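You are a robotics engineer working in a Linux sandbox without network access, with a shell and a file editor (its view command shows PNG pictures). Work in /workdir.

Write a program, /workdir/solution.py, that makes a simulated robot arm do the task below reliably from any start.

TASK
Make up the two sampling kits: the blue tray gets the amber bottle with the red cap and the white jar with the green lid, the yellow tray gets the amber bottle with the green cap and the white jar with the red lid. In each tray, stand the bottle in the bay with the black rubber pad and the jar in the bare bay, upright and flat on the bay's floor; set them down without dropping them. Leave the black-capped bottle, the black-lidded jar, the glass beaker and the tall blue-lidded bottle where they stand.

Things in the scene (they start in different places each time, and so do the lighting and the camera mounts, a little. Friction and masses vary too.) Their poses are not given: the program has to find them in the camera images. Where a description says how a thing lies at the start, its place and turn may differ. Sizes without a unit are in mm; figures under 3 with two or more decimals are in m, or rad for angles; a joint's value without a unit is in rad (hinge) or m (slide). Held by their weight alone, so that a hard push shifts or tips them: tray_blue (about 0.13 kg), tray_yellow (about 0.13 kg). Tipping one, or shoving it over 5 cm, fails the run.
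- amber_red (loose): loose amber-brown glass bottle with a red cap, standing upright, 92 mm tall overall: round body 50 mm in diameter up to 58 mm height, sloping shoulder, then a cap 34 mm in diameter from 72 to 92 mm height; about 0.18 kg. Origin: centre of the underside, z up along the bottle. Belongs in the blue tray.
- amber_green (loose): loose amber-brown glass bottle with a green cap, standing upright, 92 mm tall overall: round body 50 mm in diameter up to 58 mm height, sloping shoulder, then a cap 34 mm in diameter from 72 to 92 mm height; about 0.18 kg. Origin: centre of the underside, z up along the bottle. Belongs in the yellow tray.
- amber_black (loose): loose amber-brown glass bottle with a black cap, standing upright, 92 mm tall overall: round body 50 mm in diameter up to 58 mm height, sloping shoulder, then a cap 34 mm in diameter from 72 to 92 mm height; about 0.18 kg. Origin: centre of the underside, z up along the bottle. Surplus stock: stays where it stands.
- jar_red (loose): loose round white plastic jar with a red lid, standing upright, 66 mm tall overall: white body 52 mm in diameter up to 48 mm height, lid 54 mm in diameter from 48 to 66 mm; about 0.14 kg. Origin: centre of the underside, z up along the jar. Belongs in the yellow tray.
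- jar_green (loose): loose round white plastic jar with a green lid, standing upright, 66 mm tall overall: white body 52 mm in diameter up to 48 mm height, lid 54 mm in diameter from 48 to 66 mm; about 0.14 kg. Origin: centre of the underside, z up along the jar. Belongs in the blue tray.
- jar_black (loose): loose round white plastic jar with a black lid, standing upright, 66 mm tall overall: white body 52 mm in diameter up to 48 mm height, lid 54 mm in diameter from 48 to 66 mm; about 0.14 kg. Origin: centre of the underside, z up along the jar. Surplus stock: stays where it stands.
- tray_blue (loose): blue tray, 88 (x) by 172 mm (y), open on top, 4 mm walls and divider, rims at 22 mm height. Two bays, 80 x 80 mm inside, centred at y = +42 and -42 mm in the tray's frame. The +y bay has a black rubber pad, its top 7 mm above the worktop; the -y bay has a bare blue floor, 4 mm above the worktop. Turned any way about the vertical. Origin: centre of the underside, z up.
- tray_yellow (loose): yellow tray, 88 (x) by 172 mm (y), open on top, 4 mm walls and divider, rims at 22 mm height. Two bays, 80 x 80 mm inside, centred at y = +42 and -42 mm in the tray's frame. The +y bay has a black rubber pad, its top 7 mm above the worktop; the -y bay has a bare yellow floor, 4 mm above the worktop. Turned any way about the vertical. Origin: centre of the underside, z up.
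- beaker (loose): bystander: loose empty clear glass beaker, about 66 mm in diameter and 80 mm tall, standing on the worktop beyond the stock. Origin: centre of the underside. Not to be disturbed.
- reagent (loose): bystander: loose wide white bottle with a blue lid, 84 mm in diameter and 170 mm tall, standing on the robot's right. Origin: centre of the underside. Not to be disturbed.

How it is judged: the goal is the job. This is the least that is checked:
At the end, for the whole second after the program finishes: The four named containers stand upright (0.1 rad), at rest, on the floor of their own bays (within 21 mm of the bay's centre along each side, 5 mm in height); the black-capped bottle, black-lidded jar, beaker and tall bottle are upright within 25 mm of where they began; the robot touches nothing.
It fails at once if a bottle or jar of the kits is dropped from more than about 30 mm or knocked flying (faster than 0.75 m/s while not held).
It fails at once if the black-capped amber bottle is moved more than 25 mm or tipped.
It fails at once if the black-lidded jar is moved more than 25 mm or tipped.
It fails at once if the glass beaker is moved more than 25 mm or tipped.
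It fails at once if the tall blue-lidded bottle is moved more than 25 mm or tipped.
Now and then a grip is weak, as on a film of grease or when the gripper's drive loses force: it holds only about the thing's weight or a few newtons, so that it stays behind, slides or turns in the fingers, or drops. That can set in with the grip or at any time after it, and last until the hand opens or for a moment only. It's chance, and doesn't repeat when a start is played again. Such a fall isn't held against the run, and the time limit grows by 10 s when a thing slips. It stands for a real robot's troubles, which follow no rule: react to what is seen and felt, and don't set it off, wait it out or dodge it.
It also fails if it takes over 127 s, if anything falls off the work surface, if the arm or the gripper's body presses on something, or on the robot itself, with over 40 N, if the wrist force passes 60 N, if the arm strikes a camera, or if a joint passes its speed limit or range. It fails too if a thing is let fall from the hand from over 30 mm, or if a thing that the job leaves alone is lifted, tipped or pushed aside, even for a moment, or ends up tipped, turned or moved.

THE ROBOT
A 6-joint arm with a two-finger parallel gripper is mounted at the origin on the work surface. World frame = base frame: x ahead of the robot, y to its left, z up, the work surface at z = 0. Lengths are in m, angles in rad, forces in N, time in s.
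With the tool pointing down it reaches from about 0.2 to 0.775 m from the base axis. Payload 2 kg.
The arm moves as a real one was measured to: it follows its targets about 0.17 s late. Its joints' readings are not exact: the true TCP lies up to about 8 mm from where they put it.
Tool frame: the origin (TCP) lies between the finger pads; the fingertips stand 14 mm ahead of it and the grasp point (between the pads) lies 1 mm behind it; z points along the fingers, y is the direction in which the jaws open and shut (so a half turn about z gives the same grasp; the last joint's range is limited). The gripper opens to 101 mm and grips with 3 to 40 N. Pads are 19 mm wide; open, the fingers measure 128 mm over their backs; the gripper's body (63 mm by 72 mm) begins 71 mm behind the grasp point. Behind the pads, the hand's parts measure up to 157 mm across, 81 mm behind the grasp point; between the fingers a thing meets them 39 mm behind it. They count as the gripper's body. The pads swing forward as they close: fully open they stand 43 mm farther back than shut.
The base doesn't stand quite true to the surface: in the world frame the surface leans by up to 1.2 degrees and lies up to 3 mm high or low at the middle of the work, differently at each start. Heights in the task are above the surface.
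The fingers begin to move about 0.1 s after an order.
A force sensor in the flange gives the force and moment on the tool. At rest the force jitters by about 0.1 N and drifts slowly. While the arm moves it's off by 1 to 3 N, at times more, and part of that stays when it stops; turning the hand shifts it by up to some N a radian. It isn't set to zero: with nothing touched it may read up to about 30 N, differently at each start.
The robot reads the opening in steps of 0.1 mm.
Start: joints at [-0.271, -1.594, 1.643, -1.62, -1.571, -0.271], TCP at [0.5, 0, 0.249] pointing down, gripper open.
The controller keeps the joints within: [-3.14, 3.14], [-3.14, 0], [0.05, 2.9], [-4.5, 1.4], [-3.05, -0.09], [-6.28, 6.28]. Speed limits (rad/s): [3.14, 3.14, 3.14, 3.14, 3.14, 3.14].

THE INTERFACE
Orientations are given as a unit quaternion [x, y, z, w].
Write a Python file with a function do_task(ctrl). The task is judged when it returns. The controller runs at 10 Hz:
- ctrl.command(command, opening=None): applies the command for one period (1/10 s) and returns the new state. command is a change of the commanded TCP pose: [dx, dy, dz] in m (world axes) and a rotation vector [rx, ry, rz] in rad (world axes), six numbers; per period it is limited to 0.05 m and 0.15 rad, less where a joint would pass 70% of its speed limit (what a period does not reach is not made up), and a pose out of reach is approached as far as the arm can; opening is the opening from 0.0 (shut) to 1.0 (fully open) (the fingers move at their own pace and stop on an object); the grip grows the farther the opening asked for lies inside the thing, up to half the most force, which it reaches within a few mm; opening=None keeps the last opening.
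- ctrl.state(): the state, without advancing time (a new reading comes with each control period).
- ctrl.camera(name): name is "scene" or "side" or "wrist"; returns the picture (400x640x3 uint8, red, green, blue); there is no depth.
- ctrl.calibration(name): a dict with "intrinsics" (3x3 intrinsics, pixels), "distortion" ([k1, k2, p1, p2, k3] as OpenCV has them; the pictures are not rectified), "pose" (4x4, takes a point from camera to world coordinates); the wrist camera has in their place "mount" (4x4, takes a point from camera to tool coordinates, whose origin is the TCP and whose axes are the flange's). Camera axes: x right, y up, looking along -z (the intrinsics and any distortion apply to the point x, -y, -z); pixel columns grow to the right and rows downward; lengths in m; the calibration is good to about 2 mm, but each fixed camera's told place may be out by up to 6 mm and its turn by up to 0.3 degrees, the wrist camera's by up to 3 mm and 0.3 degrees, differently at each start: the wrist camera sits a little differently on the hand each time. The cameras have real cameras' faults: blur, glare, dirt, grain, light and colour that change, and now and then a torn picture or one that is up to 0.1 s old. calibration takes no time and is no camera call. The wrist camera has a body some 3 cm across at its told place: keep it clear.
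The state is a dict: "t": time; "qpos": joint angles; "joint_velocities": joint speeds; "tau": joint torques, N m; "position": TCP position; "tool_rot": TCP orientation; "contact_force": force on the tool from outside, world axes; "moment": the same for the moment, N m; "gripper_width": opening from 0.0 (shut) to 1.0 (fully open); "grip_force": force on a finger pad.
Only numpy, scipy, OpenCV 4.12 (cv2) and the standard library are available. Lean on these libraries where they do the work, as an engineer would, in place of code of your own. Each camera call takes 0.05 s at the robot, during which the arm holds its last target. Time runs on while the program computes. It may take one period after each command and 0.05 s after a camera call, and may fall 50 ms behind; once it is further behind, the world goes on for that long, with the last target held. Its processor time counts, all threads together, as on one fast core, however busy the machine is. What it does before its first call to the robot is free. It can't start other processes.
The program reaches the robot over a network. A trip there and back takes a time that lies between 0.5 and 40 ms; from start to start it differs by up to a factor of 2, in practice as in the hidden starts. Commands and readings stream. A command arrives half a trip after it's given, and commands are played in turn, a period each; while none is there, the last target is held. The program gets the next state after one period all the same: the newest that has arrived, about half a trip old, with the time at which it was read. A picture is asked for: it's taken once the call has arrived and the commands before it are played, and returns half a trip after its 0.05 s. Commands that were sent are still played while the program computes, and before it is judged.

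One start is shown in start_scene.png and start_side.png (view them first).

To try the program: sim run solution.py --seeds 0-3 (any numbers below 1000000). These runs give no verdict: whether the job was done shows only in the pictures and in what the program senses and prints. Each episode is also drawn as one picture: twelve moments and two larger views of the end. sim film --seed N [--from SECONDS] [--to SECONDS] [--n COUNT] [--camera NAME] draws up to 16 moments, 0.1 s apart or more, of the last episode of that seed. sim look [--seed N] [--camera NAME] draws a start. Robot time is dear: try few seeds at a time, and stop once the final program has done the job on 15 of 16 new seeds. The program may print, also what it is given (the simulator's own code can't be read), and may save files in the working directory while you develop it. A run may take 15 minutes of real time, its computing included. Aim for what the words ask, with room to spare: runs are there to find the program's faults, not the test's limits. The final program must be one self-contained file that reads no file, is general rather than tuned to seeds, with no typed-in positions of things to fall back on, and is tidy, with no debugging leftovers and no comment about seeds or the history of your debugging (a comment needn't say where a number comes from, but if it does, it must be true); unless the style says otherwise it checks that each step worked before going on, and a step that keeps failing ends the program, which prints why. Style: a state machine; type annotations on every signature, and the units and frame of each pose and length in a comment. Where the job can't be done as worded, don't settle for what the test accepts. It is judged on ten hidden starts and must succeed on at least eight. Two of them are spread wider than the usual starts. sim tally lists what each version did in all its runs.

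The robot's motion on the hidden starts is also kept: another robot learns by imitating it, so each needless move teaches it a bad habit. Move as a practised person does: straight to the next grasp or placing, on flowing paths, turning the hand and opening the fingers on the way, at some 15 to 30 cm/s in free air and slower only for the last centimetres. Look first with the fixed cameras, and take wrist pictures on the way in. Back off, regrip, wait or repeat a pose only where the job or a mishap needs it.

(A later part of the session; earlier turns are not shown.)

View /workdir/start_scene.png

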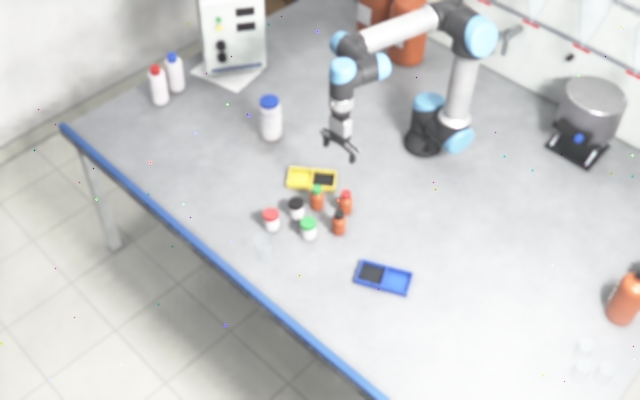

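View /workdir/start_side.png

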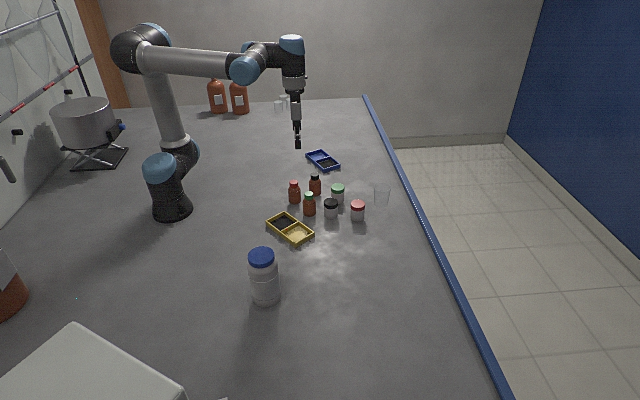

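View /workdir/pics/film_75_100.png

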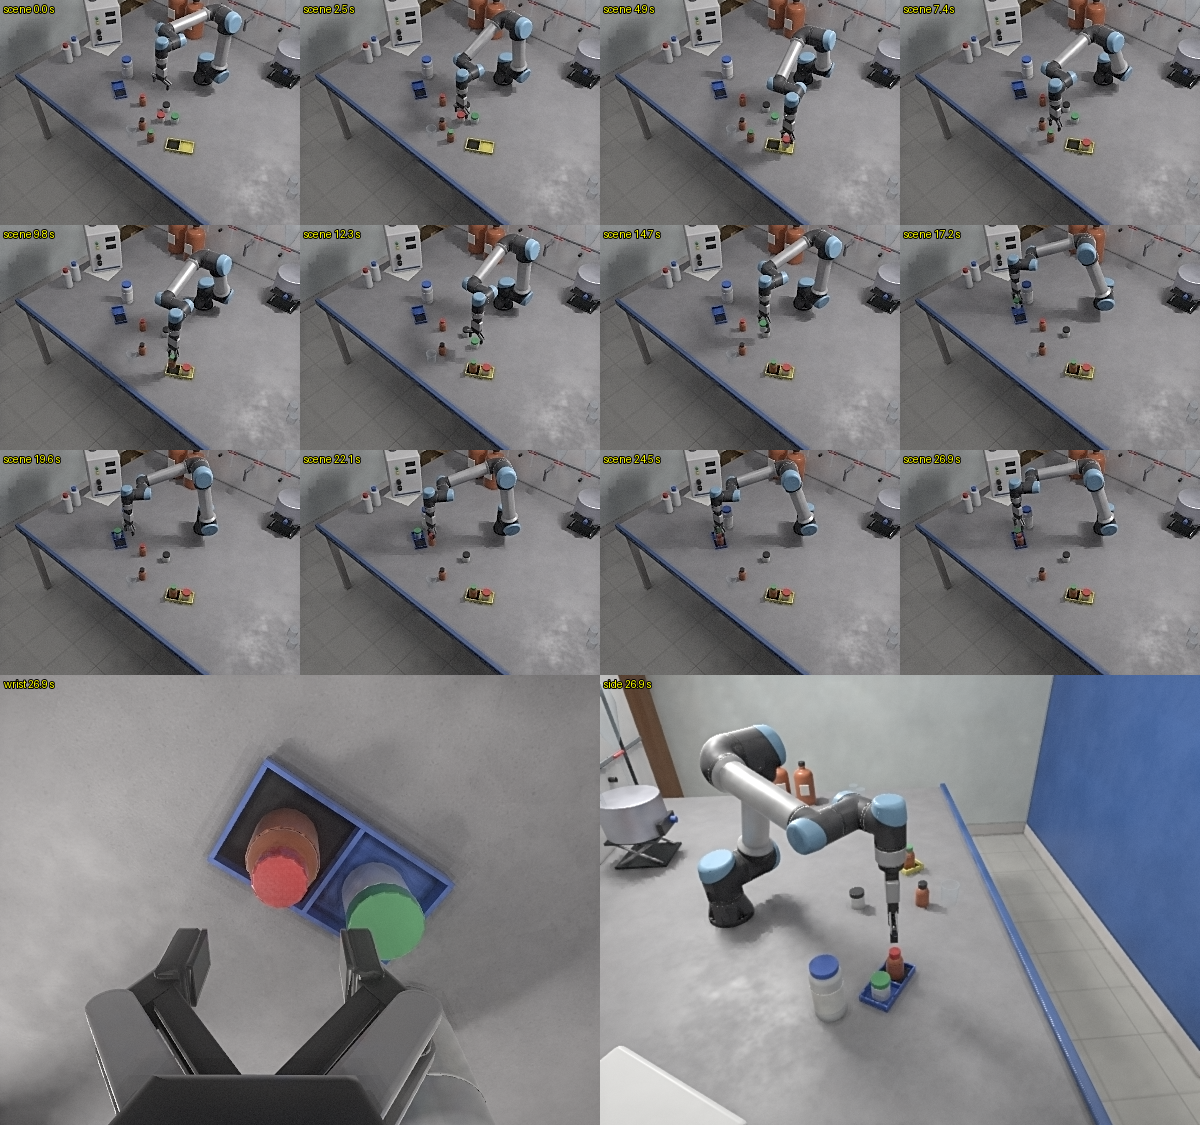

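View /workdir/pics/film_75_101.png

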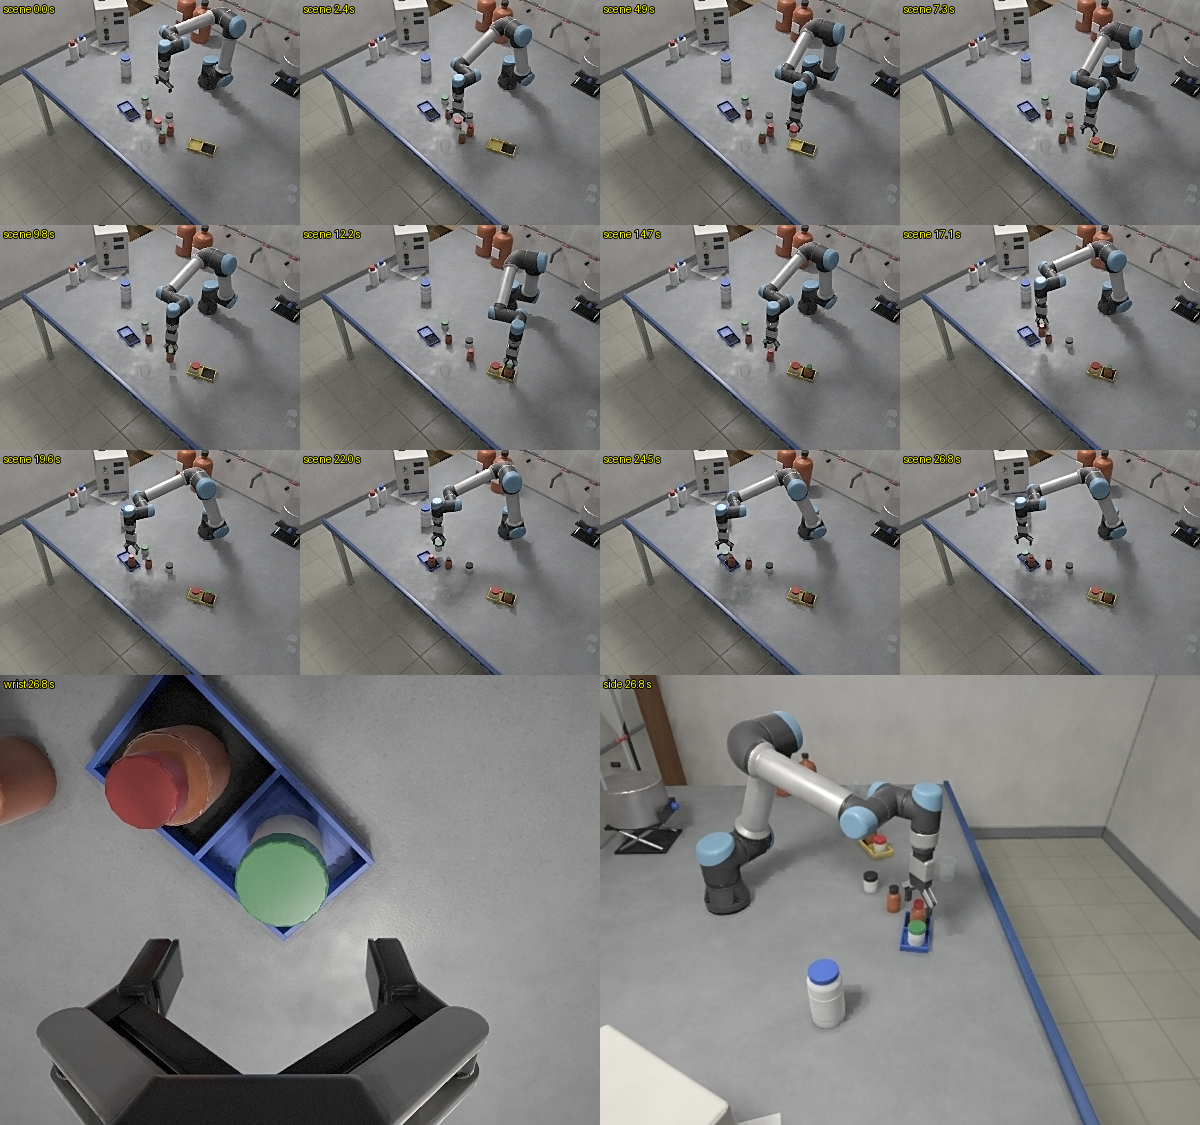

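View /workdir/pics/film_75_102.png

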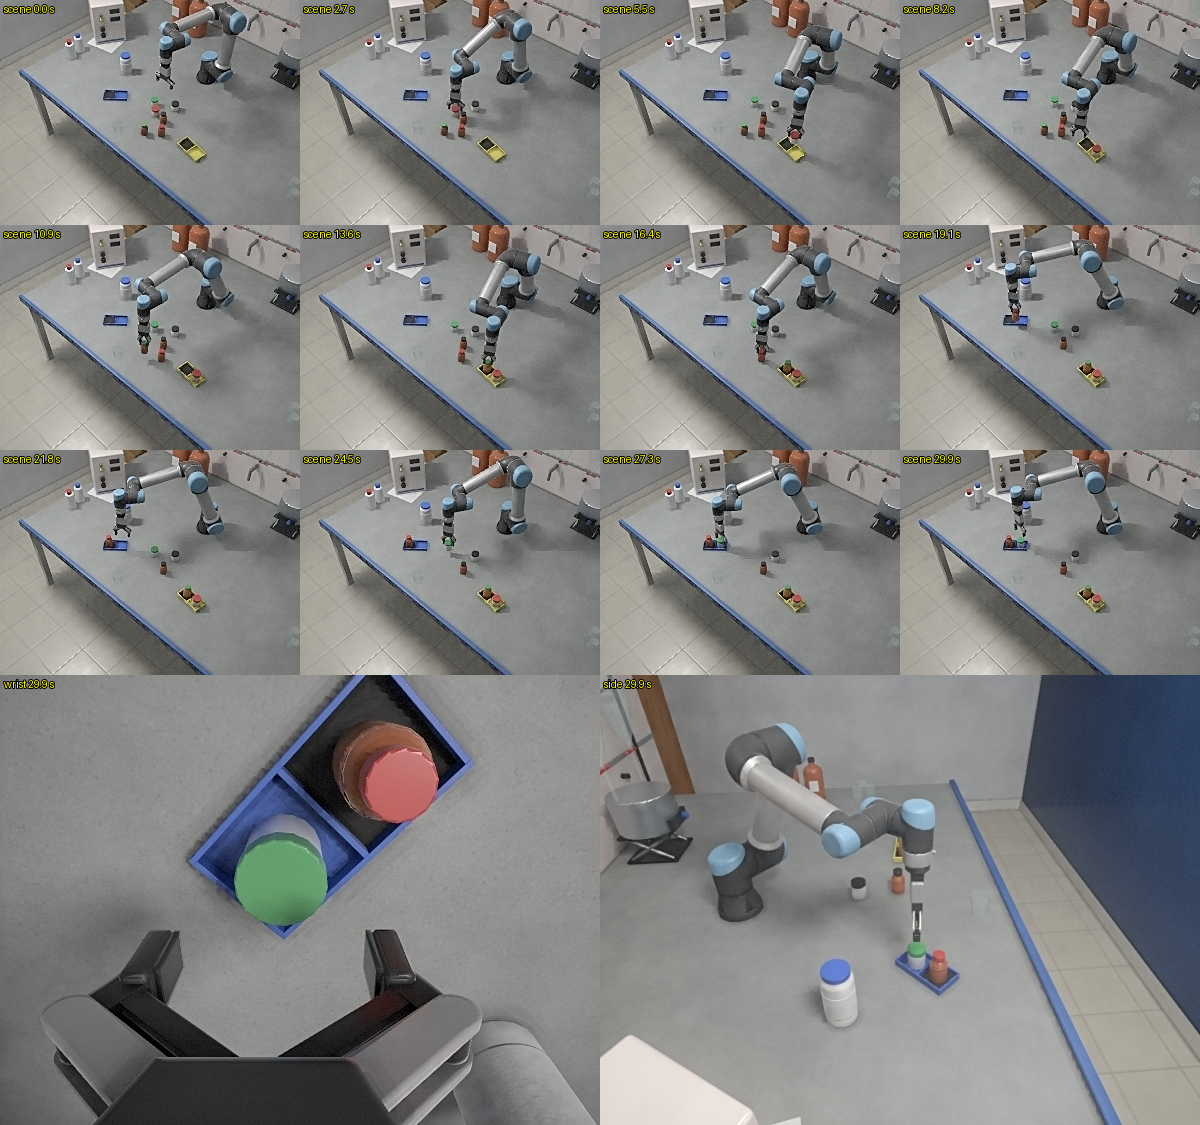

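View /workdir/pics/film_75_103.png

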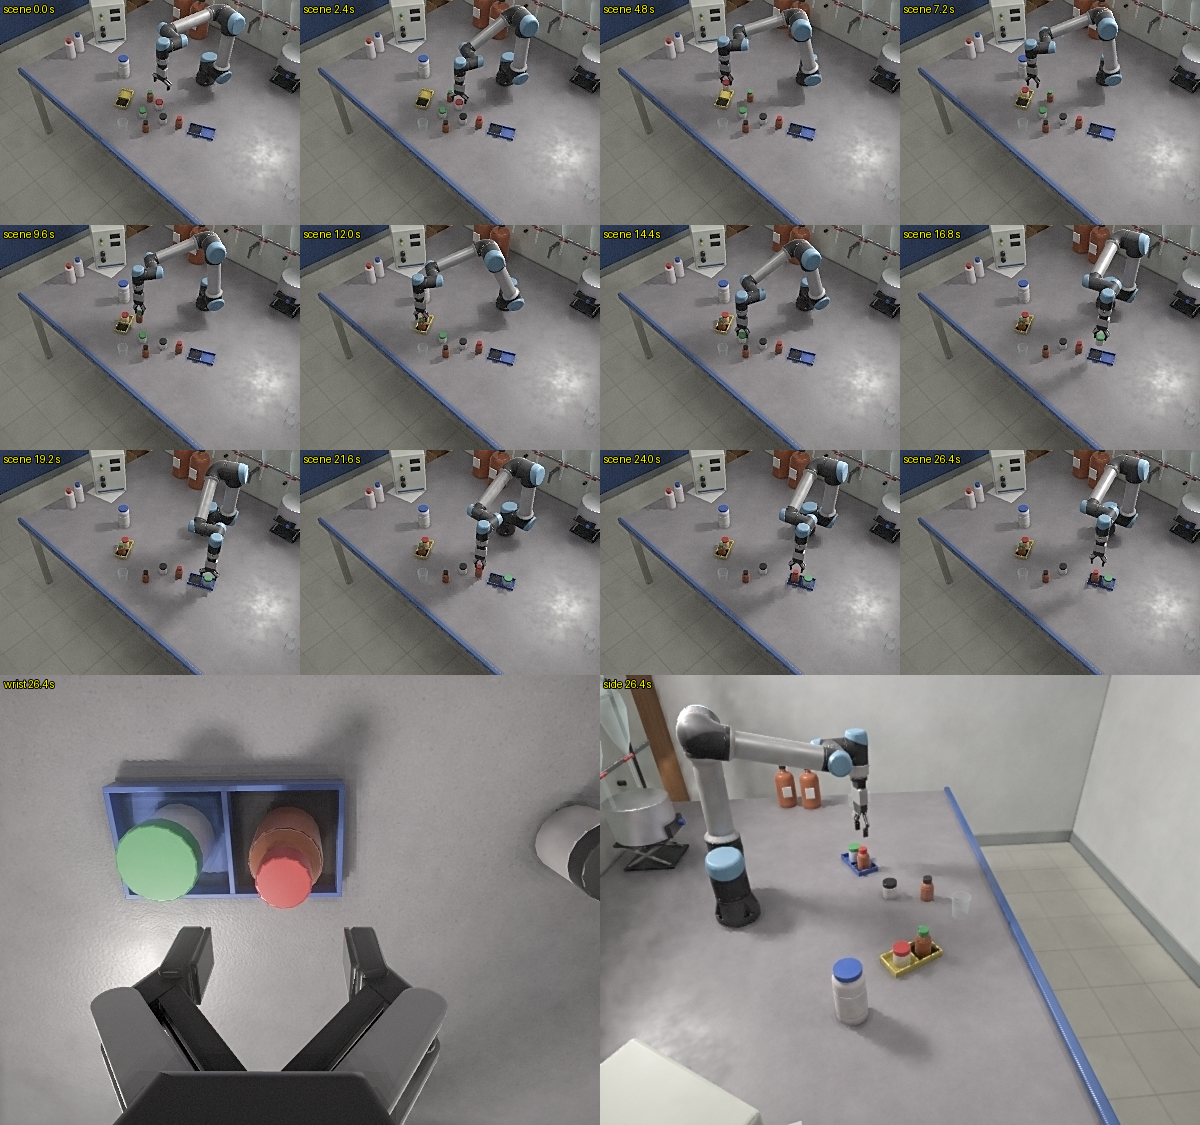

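```bash
cd /workdir && sim run solution.py --seeds 104-107
```

```text
seed 104: ran (26.92 s, 0.38 s of it while the program computed)
  peaks (forces smoothed over 0.04 s; joint_speed as a share of its limit): {'wrist_N': 15.32, 'joint_speed': 0.31}
  printed:
      6.2 s  amber_green stands in the yellow tray
     12.4 s  jar_green stands in the blue tray
     18.3 s  jar_red stands in the yellow tray
     24.2 s  amber_red stands in the blue tray
     25.6 s  both kits are made up
seed 105: ran (27.7 s, 0.44 s of it while the program computed)
  peaks (forces smoothed over 0.04 s; joint_speed as a share of its limit): {'wrist_N': 20.22, 'joint_speed': 0.21}
  printed:
      6.2 s  amber_red stands in the blue tray
     13.0 s  amber_green stands in the yellow tray
     18.2 s  jar_red stands in the yellow tray
     24.9 s  jar_green stands in the blue tray
     26.4 s  both kits are made up
seed 106: ran (27.28 s, 0.52 s of it while the program computed)
  peaks (forces smoothed over 0.04 s; joint_speed as a share of its limit): {'wrist_N': 16.22, 'joint_speed': 0.2}
  printed:
      6.5 s  jar_red stands in the yellow tray
     12.3 s  amber_red stands in the blue tray
     17.9 s  jar_green stands in the blue tray
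     24.5 s  amber_green stands in the yellow tray
     25.9 s  both kits are made up
seed 107: ran (27.27 s, 0.42 s of it while the program computed)
  peaks (forces smoothed over 0.04 s; joint_speed as a share of its limit): {'wrist_N': 14.55, 'joint_speed': 0.19}
  printed:
      6.5 s  jar_red stands in the yellow tray
     12.4 s  amber_green stands in the yellow tray
     19.4 s  jar_green stands in the blue tray
     24.5 s  amber_red stands in the blue tray
     25.9 s  both kits are made up
seed 104 drawn, picture: /workdir/pics/film_79_104.png
seed 105 drawn, picture: /workdir/pics/film_79_105.png
seed 106 drawn, picture: /workdir/pics/film_79_106.png
seed 107 drawn, picture: /workdir/pics/film_79_107.png
4 run
```

View /workdir/pics/film_79_104.png

View /workdir/pics/film_79_105.png

View /workdir/pics/film_79_106.png

View /workdir/pics/film_79_107.png

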